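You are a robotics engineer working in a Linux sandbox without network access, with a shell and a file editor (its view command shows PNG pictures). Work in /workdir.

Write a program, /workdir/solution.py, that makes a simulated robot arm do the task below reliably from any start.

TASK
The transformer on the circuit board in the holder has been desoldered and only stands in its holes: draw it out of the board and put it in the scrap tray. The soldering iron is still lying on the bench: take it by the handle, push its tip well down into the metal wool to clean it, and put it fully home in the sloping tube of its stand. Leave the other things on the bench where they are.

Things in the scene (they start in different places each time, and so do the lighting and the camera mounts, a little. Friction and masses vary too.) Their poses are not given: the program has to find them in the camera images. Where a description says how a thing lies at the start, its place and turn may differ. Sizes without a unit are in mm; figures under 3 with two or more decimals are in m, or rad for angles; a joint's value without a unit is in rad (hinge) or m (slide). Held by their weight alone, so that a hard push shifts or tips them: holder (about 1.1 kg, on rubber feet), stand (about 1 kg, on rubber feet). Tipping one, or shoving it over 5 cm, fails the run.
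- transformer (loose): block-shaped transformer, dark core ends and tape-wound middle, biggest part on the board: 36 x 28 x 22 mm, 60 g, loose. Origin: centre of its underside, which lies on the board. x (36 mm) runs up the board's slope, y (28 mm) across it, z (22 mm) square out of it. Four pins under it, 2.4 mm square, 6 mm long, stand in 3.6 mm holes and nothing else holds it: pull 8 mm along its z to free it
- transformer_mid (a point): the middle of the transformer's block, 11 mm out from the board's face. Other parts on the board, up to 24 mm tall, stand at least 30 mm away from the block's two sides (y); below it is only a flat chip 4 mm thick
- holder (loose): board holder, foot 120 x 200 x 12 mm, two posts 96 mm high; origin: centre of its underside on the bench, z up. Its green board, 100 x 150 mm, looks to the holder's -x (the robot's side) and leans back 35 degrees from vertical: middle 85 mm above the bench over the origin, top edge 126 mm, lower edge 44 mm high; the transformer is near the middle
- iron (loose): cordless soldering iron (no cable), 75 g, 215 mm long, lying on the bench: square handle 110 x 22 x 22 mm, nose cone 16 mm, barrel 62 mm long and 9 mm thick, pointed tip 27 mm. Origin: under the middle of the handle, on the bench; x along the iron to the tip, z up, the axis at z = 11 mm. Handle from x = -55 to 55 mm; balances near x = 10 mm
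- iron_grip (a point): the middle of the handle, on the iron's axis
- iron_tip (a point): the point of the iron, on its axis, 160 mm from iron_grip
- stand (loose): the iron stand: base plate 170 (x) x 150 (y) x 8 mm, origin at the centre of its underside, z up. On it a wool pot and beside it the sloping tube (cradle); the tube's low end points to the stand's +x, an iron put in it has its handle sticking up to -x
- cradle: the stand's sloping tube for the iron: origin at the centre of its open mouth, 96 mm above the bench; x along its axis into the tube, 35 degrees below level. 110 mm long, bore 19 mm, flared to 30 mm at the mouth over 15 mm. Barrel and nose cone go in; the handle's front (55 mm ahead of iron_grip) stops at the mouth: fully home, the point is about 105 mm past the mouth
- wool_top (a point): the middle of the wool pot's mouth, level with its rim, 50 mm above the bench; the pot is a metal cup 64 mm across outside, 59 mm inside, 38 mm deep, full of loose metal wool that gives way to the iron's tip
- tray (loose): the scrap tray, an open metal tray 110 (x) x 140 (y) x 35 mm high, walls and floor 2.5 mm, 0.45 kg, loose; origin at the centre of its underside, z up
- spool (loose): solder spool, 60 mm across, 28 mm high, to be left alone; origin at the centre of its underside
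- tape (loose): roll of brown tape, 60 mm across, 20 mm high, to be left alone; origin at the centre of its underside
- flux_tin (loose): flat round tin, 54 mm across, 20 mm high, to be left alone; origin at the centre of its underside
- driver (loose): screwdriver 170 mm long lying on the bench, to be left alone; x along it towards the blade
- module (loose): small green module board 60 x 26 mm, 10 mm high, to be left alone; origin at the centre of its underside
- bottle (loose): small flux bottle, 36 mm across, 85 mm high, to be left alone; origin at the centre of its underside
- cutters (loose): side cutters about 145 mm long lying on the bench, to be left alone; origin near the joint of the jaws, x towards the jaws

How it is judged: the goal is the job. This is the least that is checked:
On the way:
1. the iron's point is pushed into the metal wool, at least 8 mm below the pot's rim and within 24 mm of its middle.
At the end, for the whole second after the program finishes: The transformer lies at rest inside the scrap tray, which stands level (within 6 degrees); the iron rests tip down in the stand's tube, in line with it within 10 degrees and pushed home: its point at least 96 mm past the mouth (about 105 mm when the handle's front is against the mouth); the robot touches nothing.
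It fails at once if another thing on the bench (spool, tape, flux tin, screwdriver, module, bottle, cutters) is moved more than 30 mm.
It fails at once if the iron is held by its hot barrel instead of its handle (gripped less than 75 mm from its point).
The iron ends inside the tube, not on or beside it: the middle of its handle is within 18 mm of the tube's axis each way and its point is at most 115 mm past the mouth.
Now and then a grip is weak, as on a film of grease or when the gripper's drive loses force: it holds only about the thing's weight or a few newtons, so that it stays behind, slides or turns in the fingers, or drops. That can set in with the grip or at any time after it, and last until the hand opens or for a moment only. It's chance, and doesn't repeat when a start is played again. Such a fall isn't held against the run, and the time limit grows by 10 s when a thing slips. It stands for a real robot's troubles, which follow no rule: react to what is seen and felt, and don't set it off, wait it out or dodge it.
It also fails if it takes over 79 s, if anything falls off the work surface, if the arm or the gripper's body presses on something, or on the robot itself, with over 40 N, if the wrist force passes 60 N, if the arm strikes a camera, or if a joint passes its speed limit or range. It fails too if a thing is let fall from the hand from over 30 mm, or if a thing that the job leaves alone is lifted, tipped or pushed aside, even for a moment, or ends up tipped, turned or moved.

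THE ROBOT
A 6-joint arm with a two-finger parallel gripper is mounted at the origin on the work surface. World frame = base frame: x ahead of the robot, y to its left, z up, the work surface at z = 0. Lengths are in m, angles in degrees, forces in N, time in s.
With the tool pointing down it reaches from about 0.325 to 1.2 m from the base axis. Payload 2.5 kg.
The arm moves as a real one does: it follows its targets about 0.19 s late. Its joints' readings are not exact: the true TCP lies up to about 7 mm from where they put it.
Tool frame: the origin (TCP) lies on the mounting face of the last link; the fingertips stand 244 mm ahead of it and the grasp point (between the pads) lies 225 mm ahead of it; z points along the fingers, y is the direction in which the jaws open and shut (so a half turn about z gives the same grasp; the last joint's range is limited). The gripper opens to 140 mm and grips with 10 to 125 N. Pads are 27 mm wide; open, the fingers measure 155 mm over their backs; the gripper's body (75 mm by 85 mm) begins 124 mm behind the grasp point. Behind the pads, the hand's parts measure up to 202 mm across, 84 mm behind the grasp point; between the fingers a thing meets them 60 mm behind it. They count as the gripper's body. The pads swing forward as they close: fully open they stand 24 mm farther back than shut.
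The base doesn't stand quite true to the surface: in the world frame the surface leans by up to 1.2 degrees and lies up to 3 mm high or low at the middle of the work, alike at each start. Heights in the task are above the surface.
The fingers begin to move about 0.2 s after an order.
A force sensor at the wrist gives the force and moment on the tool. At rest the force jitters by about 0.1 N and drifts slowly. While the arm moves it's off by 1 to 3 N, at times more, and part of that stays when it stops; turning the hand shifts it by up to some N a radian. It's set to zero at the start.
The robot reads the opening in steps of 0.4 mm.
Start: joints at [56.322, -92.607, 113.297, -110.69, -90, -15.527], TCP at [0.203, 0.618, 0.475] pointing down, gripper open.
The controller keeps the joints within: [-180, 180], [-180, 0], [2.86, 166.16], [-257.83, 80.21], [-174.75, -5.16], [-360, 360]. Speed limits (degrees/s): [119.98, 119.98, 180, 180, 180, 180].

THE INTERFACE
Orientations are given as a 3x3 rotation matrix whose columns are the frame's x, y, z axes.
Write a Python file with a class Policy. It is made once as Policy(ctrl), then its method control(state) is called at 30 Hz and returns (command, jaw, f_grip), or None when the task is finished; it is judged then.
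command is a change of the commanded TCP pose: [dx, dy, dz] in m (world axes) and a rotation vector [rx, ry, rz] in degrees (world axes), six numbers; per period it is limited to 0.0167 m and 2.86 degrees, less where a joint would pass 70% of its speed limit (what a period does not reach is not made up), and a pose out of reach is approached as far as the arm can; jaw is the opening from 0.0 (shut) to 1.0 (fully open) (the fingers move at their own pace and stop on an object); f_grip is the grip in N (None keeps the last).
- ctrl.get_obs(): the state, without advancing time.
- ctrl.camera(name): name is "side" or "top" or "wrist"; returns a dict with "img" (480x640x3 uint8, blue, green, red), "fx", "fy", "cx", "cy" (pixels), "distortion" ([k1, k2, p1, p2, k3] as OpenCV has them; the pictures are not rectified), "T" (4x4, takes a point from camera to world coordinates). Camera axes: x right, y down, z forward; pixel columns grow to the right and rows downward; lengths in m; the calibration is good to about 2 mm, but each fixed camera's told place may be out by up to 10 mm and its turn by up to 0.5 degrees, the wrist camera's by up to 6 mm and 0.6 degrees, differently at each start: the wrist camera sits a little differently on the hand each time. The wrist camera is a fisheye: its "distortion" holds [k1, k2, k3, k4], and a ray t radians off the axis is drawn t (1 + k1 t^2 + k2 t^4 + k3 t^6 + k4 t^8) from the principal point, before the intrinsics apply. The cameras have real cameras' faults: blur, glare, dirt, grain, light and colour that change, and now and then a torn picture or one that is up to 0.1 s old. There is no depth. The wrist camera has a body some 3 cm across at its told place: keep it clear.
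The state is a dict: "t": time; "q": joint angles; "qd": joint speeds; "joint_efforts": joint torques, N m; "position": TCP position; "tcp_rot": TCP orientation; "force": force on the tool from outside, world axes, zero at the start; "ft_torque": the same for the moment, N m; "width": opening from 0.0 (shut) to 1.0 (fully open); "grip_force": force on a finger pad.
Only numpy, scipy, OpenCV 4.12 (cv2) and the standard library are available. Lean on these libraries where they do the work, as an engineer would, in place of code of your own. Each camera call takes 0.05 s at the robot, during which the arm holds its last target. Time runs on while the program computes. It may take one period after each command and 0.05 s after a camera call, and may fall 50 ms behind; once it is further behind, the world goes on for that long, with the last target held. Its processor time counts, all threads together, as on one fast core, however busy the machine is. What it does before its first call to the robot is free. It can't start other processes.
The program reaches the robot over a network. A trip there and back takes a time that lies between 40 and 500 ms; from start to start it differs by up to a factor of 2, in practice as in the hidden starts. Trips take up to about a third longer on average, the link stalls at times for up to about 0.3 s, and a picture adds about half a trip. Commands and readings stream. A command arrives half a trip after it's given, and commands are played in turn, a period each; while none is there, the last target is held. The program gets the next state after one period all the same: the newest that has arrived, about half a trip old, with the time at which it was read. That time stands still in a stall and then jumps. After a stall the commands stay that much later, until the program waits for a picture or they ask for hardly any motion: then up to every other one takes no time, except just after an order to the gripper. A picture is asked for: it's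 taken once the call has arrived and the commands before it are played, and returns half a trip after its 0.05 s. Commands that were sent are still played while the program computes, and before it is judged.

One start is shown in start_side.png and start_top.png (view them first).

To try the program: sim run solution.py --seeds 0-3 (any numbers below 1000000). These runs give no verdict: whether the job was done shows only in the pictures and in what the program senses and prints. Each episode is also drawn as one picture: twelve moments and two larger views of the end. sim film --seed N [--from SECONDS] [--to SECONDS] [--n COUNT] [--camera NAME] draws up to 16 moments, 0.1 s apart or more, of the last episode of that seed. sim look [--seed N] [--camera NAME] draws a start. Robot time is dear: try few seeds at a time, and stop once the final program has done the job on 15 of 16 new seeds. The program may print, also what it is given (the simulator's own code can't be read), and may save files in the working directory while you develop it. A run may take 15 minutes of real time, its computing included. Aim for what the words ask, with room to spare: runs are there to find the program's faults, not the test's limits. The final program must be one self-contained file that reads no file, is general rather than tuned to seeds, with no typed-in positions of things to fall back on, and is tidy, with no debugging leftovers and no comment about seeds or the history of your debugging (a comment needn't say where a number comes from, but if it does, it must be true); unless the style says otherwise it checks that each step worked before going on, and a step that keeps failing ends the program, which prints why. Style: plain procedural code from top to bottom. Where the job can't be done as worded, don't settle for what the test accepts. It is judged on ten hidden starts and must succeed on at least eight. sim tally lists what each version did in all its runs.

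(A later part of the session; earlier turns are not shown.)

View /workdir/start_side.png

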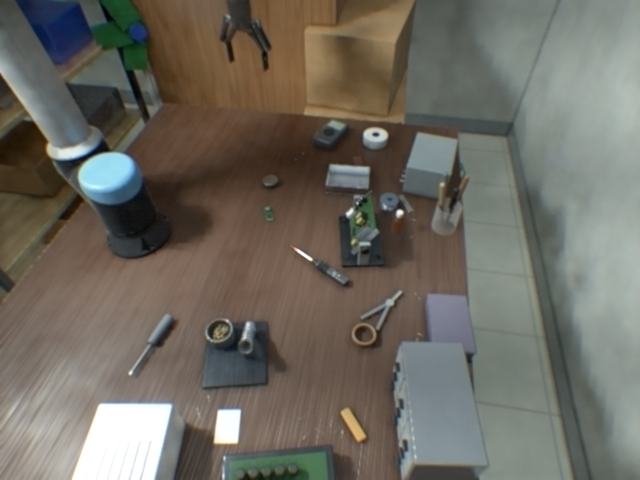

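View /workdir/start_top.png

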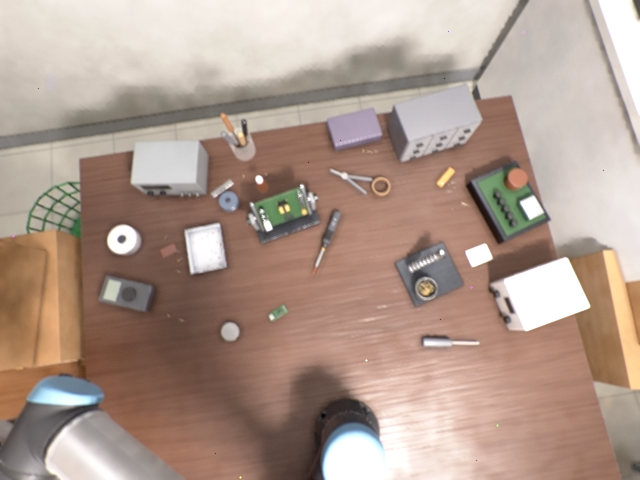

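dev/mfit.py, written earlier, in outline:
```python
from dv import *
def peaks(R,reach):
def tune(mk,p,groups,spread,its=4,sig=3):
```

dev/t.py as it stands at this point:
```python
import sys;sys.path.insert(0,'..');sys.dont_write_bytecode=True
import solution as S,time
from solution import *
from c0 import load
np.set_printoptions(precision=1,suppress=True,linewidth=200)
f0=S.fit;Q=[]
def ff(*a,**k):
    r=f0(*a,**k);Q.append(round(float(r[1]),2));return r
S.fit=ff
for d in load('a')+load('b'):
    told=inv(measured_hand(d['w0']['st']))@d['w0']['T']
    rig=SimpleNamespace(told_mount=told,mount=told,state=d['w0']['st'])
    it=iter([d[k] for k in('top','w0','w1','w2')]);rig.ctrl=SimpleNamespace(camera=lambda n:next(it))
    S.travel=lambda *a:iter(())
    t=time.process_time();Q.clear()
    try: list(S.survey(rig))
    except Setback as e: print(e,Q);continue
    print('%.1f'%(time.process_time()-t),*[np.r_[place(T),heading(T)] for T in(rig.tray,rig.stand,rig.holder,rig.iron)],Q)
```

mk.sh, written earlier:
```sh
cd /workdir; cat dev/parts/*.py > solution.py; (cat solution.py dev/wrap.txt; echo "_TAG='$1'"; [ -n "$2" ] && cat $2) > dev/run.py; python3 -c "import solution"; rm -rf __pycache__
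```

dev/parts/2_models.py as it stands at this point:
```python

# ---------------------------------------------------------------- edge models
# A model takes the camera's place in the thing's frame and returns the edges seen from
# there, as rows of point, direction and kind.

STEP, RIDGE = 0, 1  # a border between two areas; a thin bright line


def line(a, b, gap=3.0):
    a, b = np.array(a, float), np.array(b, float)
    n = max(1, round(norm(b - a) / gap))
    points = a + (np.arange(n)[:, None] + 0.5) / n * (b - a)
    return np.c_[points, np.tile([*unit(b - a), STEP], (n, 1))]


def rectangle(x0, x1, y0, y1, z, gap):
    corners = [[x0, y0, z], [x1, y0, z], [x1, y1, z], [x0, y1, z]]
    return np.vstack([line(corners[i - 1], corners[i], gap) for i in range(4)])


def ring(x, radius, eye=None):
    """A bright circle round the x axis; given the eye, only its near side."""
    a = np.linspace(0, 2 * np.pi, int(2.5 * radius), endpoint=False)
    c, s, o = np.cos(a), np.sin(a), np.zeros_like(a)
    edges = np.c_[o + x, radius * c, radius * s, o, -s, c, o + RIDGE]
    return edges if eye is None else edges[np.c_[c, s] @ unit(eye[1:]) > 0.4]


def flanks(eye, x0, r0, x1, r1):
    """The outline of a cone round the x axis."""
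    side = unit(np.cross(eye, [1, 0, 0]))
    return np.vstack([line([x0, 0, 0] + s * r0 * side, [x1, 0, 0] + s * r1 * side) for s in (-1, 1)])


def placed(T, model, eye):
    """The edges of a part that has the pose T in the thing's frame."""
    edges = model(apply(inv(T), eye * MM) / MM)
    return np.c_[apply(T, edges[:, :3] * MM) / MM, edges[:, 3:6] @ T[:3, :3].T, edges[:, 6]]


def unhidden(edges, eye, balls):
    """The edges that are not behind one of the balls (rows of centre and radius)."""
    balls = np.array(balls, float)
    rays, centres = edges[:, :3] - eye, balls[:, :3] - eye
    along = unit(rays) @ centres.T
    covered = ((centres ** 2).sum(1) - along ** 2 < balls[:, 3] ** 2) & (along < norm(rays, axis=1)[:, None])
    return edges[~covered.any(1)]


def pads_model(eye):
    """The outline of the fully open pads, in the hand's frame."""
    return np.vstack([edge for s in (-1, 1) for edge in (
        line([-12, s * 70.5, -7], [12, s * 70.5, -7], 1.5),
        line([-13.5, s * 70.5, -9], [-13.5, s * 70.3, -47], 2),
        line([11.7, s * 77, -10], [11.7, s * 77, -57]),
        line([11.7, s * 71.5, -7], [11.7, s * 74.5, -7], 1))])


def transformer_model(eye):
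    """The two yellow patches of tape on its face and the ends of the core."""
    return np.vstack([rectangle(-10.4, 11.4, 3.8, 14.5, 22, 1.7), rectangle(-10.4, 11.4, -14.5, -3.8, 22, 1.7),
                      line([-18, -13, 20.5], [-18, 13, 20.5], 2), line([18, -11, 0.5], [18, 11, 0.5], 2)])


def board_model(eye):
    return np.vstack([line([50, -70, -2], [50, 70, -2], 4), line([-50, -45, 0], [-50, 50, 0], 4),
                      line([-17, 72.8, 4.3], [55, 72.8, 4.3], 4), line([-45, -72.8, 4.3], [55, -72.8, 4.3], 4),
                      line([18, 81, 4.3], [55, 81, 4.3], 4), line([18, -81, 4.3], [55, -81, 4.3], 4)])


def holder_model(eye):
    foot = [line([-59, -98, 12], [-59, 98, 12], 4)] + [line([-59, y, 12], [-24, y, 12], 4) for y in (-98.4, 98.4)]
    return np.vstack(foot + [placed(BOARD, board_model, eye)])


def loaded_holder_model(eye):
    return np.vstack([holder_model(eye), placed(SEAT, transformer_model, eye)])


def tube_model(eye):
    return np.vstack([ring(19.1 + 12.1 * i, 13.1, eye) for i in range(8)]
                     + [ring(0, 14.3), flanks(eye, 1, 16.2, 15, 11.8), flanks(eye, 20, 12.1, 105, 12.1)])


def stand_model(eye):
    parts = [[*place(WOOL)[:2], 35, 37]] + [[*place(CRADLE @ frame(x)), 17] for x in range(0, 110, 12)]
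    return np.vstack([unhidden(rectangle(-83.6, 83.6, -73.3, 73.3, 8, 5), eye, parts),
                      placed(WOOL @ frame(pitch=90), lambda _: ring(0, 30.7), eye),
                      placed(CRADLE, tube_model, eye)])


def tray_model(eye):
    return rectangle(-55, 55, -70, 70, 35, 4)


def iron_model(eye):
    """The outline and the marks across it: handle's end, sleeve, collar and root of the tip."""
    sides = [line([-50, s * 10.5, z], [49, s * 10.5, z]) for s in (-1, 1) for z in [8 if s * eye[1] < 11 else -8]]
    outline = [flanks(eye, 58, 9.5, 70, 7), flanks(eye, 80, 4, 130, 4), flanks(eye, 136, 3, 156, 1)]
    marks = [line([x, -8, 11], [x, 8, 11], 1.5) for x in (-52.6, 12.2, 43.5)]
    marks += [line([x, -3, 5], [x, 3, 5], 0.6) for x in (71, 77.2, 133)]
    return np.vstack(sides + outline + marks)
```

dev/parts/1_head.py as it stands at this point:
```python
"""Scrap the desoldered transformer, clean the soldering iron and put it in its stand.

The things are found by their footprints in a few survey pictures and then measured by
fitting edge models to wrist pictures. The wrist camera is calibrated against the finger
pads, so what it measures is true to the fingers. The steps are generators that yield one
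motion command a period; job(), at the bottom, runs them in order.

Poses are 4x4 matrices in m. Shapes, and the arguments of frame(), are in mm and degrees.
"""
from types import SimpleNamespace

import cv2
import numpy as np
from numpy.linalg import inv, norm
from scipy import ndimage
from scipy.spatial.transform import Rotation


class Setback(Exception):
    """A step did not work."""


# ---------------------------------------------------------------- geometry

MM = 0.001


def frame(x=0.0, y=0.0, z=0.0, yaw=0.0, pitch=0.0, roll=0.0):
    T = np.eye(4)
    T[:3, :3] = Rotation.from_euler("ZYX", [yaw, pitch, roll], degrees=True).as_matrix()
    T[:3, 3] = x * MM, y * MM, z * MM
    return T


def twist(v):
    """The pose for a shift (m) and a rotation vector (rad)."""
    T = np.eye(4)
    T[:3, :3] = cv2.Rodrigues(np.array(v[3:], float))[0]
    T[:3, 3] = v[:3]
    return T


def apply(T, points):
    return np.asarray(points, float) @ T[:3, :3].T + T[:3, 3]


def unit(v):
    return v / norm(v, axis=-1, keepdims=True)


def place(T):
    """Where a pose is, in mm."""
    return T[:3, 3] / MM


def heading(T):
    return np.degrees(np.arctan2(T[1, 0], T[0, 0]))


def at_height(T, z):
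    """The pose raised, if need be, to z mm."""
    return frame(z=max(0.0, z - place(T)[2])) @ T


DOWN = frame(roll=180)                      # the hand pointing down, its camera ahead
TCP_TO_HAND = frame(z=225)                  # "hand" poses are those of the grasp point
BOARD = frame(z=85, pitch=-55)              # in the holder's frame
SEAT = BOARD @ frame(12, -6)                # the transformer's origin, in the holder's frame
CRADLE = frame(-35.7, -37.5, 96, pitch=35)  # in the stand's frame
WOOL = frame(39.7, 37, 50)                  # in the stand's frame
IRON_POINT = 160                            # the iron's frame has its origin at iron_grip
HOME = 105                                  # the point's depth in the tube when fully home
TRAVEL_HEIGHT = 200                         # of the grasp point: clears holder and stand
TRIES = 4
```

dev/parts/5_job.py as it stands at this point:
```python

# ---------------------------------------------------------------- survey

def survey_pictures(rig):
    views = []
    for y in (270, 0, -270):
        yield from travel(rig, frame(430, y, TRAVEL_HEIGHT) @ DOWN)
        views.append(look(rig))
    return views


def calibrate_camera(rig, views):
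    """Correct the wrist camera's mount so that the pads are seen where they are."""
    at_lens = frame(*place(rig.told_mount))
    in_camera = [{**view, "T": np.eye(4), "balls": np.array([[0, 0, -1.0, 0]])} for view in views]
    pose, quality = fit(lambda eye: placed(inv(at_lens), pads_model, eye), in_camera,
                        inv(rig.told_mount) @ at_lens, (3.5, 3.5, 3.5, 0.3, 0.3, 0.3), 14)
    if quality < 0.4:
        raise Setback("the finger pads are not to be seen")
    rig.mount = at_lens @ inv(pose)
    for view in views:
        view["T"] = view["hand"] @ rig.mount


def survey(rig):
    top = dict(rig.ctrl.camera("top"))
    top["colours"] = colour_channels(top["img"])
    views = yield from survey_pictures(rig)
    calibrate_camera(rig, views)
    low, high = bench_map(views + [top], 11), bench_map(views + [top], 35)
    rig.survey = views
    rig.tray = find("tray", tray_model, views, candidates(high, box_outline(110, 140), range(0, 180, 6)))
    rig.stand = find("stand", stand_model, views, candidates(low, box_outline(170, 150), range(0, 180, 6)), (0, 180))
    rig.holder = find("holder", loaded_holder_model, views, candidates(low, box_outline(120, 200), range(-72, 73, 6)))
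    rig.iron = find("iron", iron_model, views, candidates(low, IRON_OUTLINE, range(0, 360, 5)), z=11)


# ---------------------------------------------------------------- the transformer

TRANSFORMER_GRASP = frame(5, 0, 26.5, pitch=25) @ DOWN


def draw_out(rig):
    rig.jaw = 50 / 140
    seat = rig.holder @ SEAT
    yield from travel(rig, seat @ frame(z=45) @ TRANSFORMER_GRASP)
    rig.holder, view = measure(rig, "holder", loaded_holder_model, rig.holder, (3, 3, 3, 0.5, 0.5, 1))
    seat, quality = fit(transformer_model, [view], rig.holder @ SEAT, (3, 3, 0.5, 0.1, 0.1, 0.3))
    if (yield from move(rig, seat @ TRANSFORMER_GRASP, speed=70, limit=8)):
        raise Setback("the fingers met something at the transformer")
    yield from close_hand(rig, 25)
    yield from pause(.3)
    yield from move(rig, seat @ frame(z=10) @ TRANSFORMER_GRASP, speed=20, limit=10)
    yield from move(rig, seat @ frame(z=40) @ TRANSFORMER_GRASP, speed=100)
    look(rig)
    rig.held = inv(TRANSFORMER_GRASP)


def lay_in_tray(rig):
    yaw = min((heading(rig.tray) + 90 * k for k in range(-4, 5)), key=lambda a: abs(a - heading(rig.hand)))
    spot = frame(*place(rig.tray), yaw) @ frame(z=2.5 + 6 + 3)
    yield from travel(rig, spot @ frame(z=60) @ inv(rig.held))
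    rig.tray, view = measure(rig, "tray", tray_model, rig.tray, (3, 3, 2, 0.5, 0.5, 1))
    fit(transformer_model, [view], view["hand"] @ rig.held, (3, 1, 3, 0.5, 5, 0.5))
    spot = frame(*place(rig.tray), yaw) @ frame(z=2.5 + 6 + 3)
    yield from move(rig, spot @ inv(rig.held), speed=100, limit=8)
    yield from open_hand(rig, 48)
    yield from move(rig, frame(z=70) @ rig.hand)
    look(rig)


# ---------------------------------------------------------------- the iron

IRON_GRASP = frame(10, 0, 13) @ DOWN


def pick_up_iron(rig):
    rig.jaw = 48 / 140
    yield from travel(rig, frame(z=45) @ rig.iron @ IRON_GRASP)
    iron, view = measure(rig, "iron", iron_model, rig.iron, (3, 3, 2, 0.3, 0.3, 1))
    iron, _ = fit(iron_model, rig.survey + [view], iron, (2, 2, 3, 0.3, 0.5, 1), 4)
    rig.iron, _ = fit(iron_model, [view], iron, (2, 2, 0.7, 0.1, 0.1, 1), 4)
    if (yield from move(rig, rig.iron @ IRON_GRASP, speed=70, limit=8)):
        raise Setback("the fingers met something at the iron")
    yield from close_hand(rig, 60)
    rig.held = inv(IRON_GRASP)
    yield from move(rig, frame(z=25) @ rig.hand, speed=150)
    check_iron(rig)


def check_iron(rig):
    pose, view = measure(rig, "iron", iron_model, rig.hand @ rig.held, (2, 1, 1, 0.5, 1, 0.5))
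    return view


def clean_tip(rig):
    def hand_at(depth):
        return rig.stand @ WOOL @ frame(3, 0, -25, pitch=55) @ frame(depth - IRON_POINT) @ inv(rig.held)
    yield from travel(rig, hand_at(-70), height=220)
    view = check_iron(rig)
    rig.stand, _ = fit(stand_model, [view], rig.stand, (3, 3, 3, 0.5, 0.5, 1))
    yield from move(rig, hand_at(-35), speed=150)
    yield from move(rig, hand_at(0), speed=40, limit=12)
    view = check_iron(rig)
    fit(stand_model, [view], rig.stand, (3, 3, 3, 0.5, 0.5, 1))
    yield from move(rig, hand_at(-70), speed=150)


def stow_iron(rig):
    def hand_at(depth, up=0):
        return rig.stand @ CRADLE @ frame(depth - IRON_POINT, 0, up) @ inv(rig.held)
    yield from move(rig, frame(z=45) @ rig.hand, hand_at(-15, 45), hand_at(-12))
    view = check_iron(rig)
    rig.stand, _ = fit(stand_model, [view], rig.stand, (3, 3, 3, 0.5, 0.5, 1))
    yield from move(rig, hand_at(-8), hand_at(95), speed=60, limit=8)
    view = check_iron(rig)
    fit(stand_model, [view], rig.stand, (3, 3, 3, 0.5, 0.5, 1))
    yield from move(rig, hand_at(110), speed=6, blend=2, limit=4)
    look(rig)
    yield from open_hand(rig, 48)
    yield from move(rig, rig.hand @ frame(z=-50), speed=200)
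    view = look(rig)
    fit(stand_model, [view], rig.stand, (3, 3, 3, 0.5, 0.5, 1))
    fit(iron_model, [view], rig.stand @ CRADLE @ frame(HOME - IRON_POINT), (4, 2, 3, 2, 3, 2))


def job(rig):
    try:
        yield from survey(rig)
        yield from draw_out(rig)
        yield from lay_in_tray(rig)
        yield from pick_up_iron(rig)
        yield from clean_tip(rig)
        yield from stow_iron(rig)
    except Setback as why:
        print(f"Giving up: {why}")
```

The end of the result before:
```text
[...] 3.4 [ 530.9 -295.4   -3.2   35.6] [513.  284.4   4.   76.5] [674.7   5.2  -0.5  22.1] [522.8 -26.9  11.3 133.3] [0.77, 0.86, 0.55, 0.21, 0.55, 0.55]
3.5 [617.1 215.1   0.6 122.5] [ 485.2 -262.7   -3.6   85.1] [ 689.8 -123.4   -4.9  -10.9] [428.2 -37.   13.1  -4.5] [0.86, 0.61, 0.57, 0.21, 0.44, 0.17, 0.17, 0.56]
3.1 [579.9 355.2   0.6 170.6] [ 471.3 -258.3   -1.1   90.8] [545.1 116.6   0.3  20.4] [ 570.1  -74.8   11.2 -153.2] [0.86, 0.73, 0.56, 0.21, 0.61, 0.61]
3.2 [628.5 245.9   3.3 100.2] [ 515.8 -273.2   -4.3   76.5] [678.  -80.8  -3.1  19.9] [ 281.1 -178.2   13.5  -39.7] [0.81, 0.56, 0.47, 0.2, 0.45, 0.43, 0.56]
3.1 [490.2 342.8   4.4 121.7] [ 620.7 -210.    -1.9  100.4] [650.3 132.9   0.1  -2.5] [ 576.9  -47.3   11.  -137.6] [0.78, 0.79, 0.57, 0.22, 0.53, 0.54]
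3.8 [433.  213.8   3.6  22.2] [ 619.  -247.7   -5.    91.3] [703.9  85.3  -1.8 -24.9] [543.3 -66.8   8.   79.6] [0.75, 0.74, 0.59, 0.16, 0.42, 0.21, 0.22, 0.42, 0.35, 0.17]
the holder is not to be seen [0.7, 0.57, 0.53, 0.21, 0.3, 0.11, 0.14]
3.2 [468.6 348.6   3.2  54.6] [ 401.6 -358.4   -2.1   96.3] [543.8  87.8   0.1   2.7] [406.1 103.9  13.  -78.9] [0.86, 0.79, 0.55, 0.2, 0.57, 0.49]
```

```bash
cd /workdir/dev; cp t.py t_survey.py; cat > t.py <<'E'
from mfit import *
def poly(C,kind=STEP,gap=3,closed=True): return np.vstack([line(C[i-1],C[i],kind,gap) for i in range(0 if closed else 1,len(C))])
def block(eye,p):
    E=[poly([[p['x0'],s*p['yi'],22],[p['x1'],s*p['yi'],22],[p['x1'],s*p['yo'],22],[p['x0'],s*p['yo'],22]],gap=1.71) for s in(-1,1)]
    E+=[line([-18,-13,p['zt']],[-18,13,p['zt']],gap=2),line([18,-11,p['zb']],[18,11,p['zb']],gap=2)]
    return np.vstack(E)
def holder(eye,p):
    B=frame([0,0,.085],0,-55);B[:3,3]/=MM;e=apply(inv(B),eye)
    a,b=p['a'],p['b'];z=p['fz']
    foot=np.vstack([line([-a,-98,z],[-a,98,z],gap=4)]+[line([-58,s*b,p['fz2']],[-24,s*b,p['fz2']],gap=4) for s in(-1,1)])
    E=[line([50,-70,p['top']],[50,70,p['top']],gap=4),line([-50,-45,p['bot']],[-50,50,p['bot']],gap=4)]
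    for s in(-1,1): E+=[line([-17 if s>0 else -45,s*p['ri'],p['rz']],[55,s*p['ri'],p['rz']],gap=4),line([18,s*p['ro'],p['rz']],[55,s*p['ro'],p['rz']],gap=4)]
    t=frame([p['tx'],p['ty'],p['tz']]);E.append(placed(t,block(e,p)))
    return np.vstack([foot,placed(B,np.vstack(E))])
p=dict(a=59,b=98.5,fz=12,fz2=12,top=-2,bot=0,ri=72.8,ro=81,rz=4.3,tx=12,ty=-6,tz=0,x0=-10.4,x1=11.4,yi=3.8,yo=14.5,zt=20.5,zb=.5)
D=load('b');G=[]
for d in D:
    ready(d);G+=[[[d[k] for k in('h0','h1','h2','h3','w1','w0','w2')],start(d,'holder')]]
p=tune(holder,p,G,[5,5,5,.7,.7,2],8,1.)
for g in G: print(tw(g[2]),g[3])
show(holder,p,G[1:4],n=7,size=140,f=2)
E
python3 t.py
```

View /workdir/pics/m.png

```text
{'a': 58.7, 'b': 98.6, 'fz': 11.5, 'fz2': 13.2, 'top': -2.0, 'bot': -0.2, 'ri': 72.7, 'ro': 80.9, 'rz': 4.3, 'tx': 12.3, 'ty': -5.9, 'tz': 0.1, 'x0': -10.4, 'x1': 11.5, 'yi': 3.8, 'yo': 14.5, 'zt': 20.7, 'zb': 0.8} 0.538
{'a': 58.6, 'b': 98.6, 'fz': 11.3, 'fz2': 13.8, 'top': -2.1, 'bot': -0.4, 'ri': 72.7, 'ro': 80.8, 'rz': 4.3, 'tx': 12.4, 'ty': -5.9, 'tz': 0.2, 'x0': -10.3, 'x1': 11.6, 'yi': 3.8, 'yo': 14.5, 'zt': 20.8, 'zb': 0.8} 0.541
{'a': 58.6, 'b': 98.6, 'fz': 11.1, 'fz2': 14.0, 'top': -2.1, 'bot': -0.4, 'ri': 72.7, 'ro': 80.8, 'rz': 4.3, 'tx': 12.4, 'ty': -5.9, 'tz': 0.2, 'x0': -10.3, 'x1': 11.6, 'yi': 3.8, 'yo': 14.4, 'zt': 20.8, 'zb': 0.8} 0.542
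{'a': 58.6, 'b': 98.6, 'fz': 11.0, 'fz2': 14.0, 'top': -2.0, 'bot': -0.4, 'ri': 72.7, 'ro': 80.8, 'rz': 4.3, 'tx': 12.4, 'ty': -5.9, 'tz': 0.2, 'x0': -10.3, 'x1': 11.6, 'yi': 3.8, 'yo': 14.4, 'zt': 20.9, 'zb': 0.9} 0.547
{'a': 58.6, 'b': 98.6, 'fz': 10.9, 'fz2': 14.1, 'top': -2.0, 'bot': -0.3, 'ri': 72.7, 'ro': 80.8, 'rz': 4.3, 'tx': 12.5, 'ty': -5.9, 'tz': 0.2, 'x0': -10.3, 'x1': 11.6, 'yi': 3.8, 'yo': 14.4, 'zt': 20.9, 'zb': 0.9} 0.541
{'a': 58.7, 'b': 98.6, 'fz': 10.9, 'fz2': 14.1, 'top': -2.0, 'bot': -0.3, 'ri': 72.7, 'ro': 80.8, 'rz': 4.3, 'tx': 12.5, 'ty': -5.9, 'tz': 0.2, 'x0': -10.4, 'x1': 11.6, 'yi': 3.8, 'yo': 14.4, 'zt': 20.9, 'zb': 1.0} 0.543
{'a': 58.7, 'b': 98.6, 'fz': 10.9, 'fz2': 14.0, 'top': -1.9, 'bot': -0.3, 'ri': 72.7, 'ro': 80.8, 'rz': 4.3, 'tx': 12.4, 'ty': -5.9, 'tz': 0.2, 'x0': -10.4, 'x1': 11.6, 'yi': 3.8, 'yo': 14.4, 'zt': 20.9, 'zb': 1.0} 0.545
{'a': 58.7, 'b': 98.6, 'fz': 10.9, 'fz2': 14.0, 'top': -1.9, 'bot': -0.3, 'ri': 72.7, 'ro': 80.8, 'rz': 4.3, 'tx': 12.4, 'ty': -5.9, 'tz': 0.2, 'x0': -10.4, 'x1': 11.6, 'yi': 3.8, 'yo': 14.4, 'zt': 21.0, 'zb': 1.0} 0.545
[678.4  -79.79  -1.66   0.67  -0.96  20.19] 0.5095264017419706
[650.51 132.51  -0.7    0.63  -0.26  -2.67] 0.5473856209150327
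[703.22  86.49  -3.99   0.59   0.34 -24.37] 0.5612021857923497
[627.25 147.96  -3.95   0.87   0.56  -4.96] 0.48579234972677593
[543.68  88.37  -2.45   0.47   0.22   2.83] 0.6195524146054181
```

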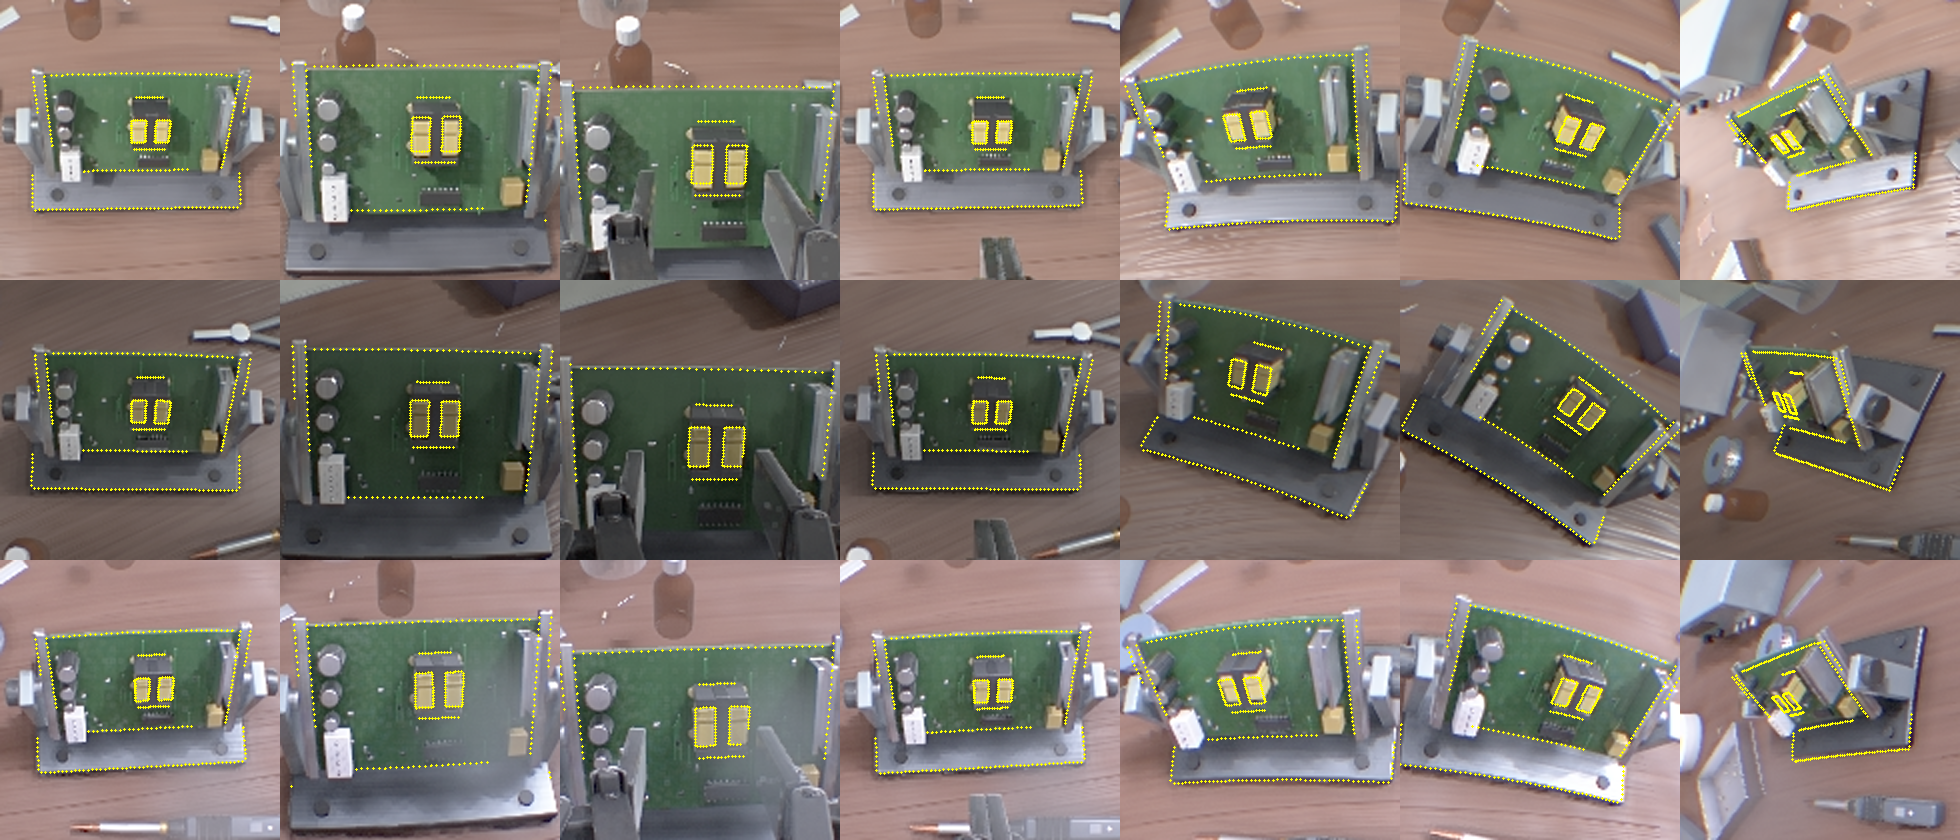

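```bash
cd /workdir/dev; python3 - <<'E'
import re
p='parts/2_models.py';s=open(p).read()
s=s.replace('line([-59, -98, 12], [-59, 98, 12], 4)] + [line([-59, y, 12], [-24, y, 12], 4) for y in (-98.4, 98.4)]','line([-58.7, -98, 11], [-58.7, 98, 11], 4)] + [line([-58, y, 14], [-24, y, 14], 4) for y in (-98.6, 98.6)]')
s=s.replace('[-18, -13, 20.5], [-18, 13, 20.5]','[-18, -13, 21], [-18, 13, 21]').replace('[18, -11, 0.5], [18, 11, 0.5]','[18, -11, 1], [18, 11, 1]')
open(p,'w').write(s)
p='parts/1_head.py';s=open(p).read();s=s.replace('frame(12, -6) ','frame(12.5, -6)').replace("-6)               #","-6)              #");open(p,'w').write(s)
p='parts/3_fit.py';s=open(p).read()
s=s[:s.index('def find(')]+'''def nearest_views(views, x, y):
    return sorted(views, key=lambda view: norm(place(view["T"])[:2] - [x, y]))[:2]


def find(name, model, views, places, turns=(0,), z=0.0, judge=None):
    """The pose at the first of the places where the model, in one of its turns, fits well.
    judge, if given, scales the fit's quality by how right the colours are."""
    tried = []
    for x, y, yaw in places:
        near = nearest_views(views, x, y)
        for turn in turns:
            pose, quality = fit(model, near, frame(x, y, z, yaw + turn), (6, 6, 5, 0.7, 0.7, 2.5))
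            tried.append((pose, quality * (judge(near, pose) if judge else 1)))
        pose, quality = max(tried, key=lambda result: result[1])
        if quality > 0.42:
            break
    if quality < 0.3:
        raise Setback(f"the {name} is not to be seen")
    return pose


def colour_at(views, T, points):
    """The mean colour channels at some points of a thing."""
    points = apply(T, np.array(points) * MM)[None]
    return np.mean([sample(view["colours"], project(view, points))[0] for view in views], axis=(0, 1))


def has_collar(views, iron):
    """How clearly (0 to 1) the brass collar shows, which tells the iron from other tools."""
    yellow = np.array([colour_at(views, iron, [[x, 0, 4]])[2] for x in range(62, 92, 2)])
    return np.clip((yellow[3:10].max() - max(yellow[0], yellow[-1])) / 0.12, 0, 1)

'''
open(p,'w').write(s)
p='parts/5_job.py';s=open(p).read();s=s.replace('range(0, 360, 5)), z=11)','range(0, 360, 5)),\n                    z=11, judge=has_collar)');open(p,'w').write(s)
E
sh mk.sh c; cat >> t_survey.py <<'E'
    v=nearest_views(rig.survey,*place(rig.iron)[:2]);y=np.array([colour_at(v,rig.iron,[[x,0,4]])[2] for x in range(62,92,2)]);print('      collar %.2f'%(y[3:10].max()-max(y[0],y[-1])))
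E
python3 t_survey.py
```

```text
3.1 [ 540.9 -359.1   -6.3  125.2] [480.6 242.3   5.2  74.2] [694.2  87.2  -3.3  -4.4] [580.4 -59.1  13.3 173.9] [0.78, 0.8, 0.55, 0.2, 0.65, 0.62]
      collar 0.15
2.8 [396.1 354.5   4.2  86.9] [ 447.4 -327.1   -3.9   91.6] [659.1 113.5  -1.   39.1] [472.  -40.1  12.   18.8] [0.85, 0.86, 0.68, 0.27, 0.57, 0.65]
      collar 0.32
2.9 [ 423.  -400.4   -4.4  111.9] [443.3 236.1   2.8  79.3] [612.5  98.4  -1.6 -12.9] [470.5  -7.7  11.9 -27.9] [0.86, 0.94, 0.61, 0.31, 0.61, 0.63]
      collar 0.24
3.0 [ 463.1 -206.3   -2.4   72. ] [606.1 218.5   1.8  90.6] [651.3 -84.7  -2.9  -1. ] [534.   23.1  10.  101.2] [0.76, 0.74, 0.49, 0.23, 0.52, 0.56]
      collar 0.35
2.9 [533.2 380.8   2.4 162.5] [ 534.4 -307.9   -3.3   89.6] [704.2 -46.2  -3.4 -10.2] [ 589.7   89.3   10.9 -122. ] [0.76, 0.82, 0.7, 0.23, 0.58, 0.55]
      collar 0.27
3.0 [ 533.3 -294.1   -3.9  122.7] [554.5 237.    0.7  81.8] [695.5  12.9  -2.9 -21.5] [433.2  15.1  12.1  -8.9] [0.75, 0.55, 0.54, 0.28, 0.49, 0.57]
      collar 0.32
3.0 [595.8 392.    1.3  64.2] [ 578.9 -271.    -3.7   83.4] [670.2  67.3  -3.6  10.9] [584.8 -90.2  10.1 165.8] [0.65, 0.9, 0.67, 0.23, 0.64, 0.65]
      collar 0.37
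2.9 [ 467.2 -301.    -3.6  124. ] [563.3 407.9   3.1 101.1] [661.3 -33.7  -3.5  -4.1] [ 526.7   68.9   12.3 -131.6] [0.88, 0.78, 0.5, 0.26, 0.47, 0.55]
      collar 0.21
2.9 [ 573.6 -184.     0.7   50.5] [449.1 270.7   3.7  82.3] [675.2  -3.9  -1.2  -6. ] [424.   10.6  14.9   5.2] [0.65, 0.64, 0.6, 0.21, 0.6, 0.64]
      collar 0.31
2.8 [ 531.  -295.5   -3.3   35.6] [512.7 284.1   3.3  76.3] [673.1   5.   -1.1  22.2] [523.4 -26.7  11.6 132.7] [0.77, 0.9, 0.63, 0.22, 0.61, 0.57]
      collar 0.16
2.8 [616.  214.2  -0.1 122.3] [ 485.7 -262.7   -3.5   84.9] [ 690.  -123.7   -4.9  -10.8] [429.3 -36.8  11.4  -4.6] [0.86, 0.77, 0.68, 0.22, 0.56, 0.58]
      collar 0.27
2.8 [579.7 355.2   0.8 170.6] [ 471.4 -258.2   -1.6   90.7] [544.4 116.3  -0.5  20.4] [ 570.3  -74.2   10.  -153.3] [0.86, 0.82, 0.63, 0.23, 0.62, 0.74]
      collar 0.30
3.0 [628.3 245.8   2.9 100.2] [ 516.3 -273.3   -3.9   76.1] [677.7 -81.1  -1.7  19.9] [522.5 154.6  12.9 -30.7] [0.81, 0.73, 0.55, 0.18, 0.52, 0.55]
      collar 0.27
3.0 [490.  342.6   3.7 121.8] [ 621.1 -209.9   -2.3  100.3] [650.1 132.2   0.1  -2.8] [ 577.   -47.3   10.1 -137.6] [0.78, 0.83, 0.66, 0.24, 0.68, 0.61]
      collar 0.35
3.1 [432.7 213.5   3.2  22.2] [ 619.4 -247.9   -4.7   91.4] [703.8  85.4  -2.7 -24.7] [543.8 -67.1   8.7  80. ] [0.75, 0.79, 0.65, 0.19, 0.47, 0.46]
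      collar 0.27
2.9 [568.5 414.2   2.9  21.8] [ 455.2 -288.4   -2.8  101.1] [628.5 146.8  -0.8  -5.4] [500.7  69.3  12.4  81.8] [0.7, 0.67, 0.59, 0.18, 0.44, 0.55]
      collar 0.23
2.9 [468.3 348.6   2.9  54.6] [ 401.9 -359.3   -3.1   96.4] [543.   87.7  -0.6   2.5] [405.1 103.8  12.6 -78.7] [0.86, 0.81, 0.72, 0.24, 0.62, 0.51]
      collar 0.23
```

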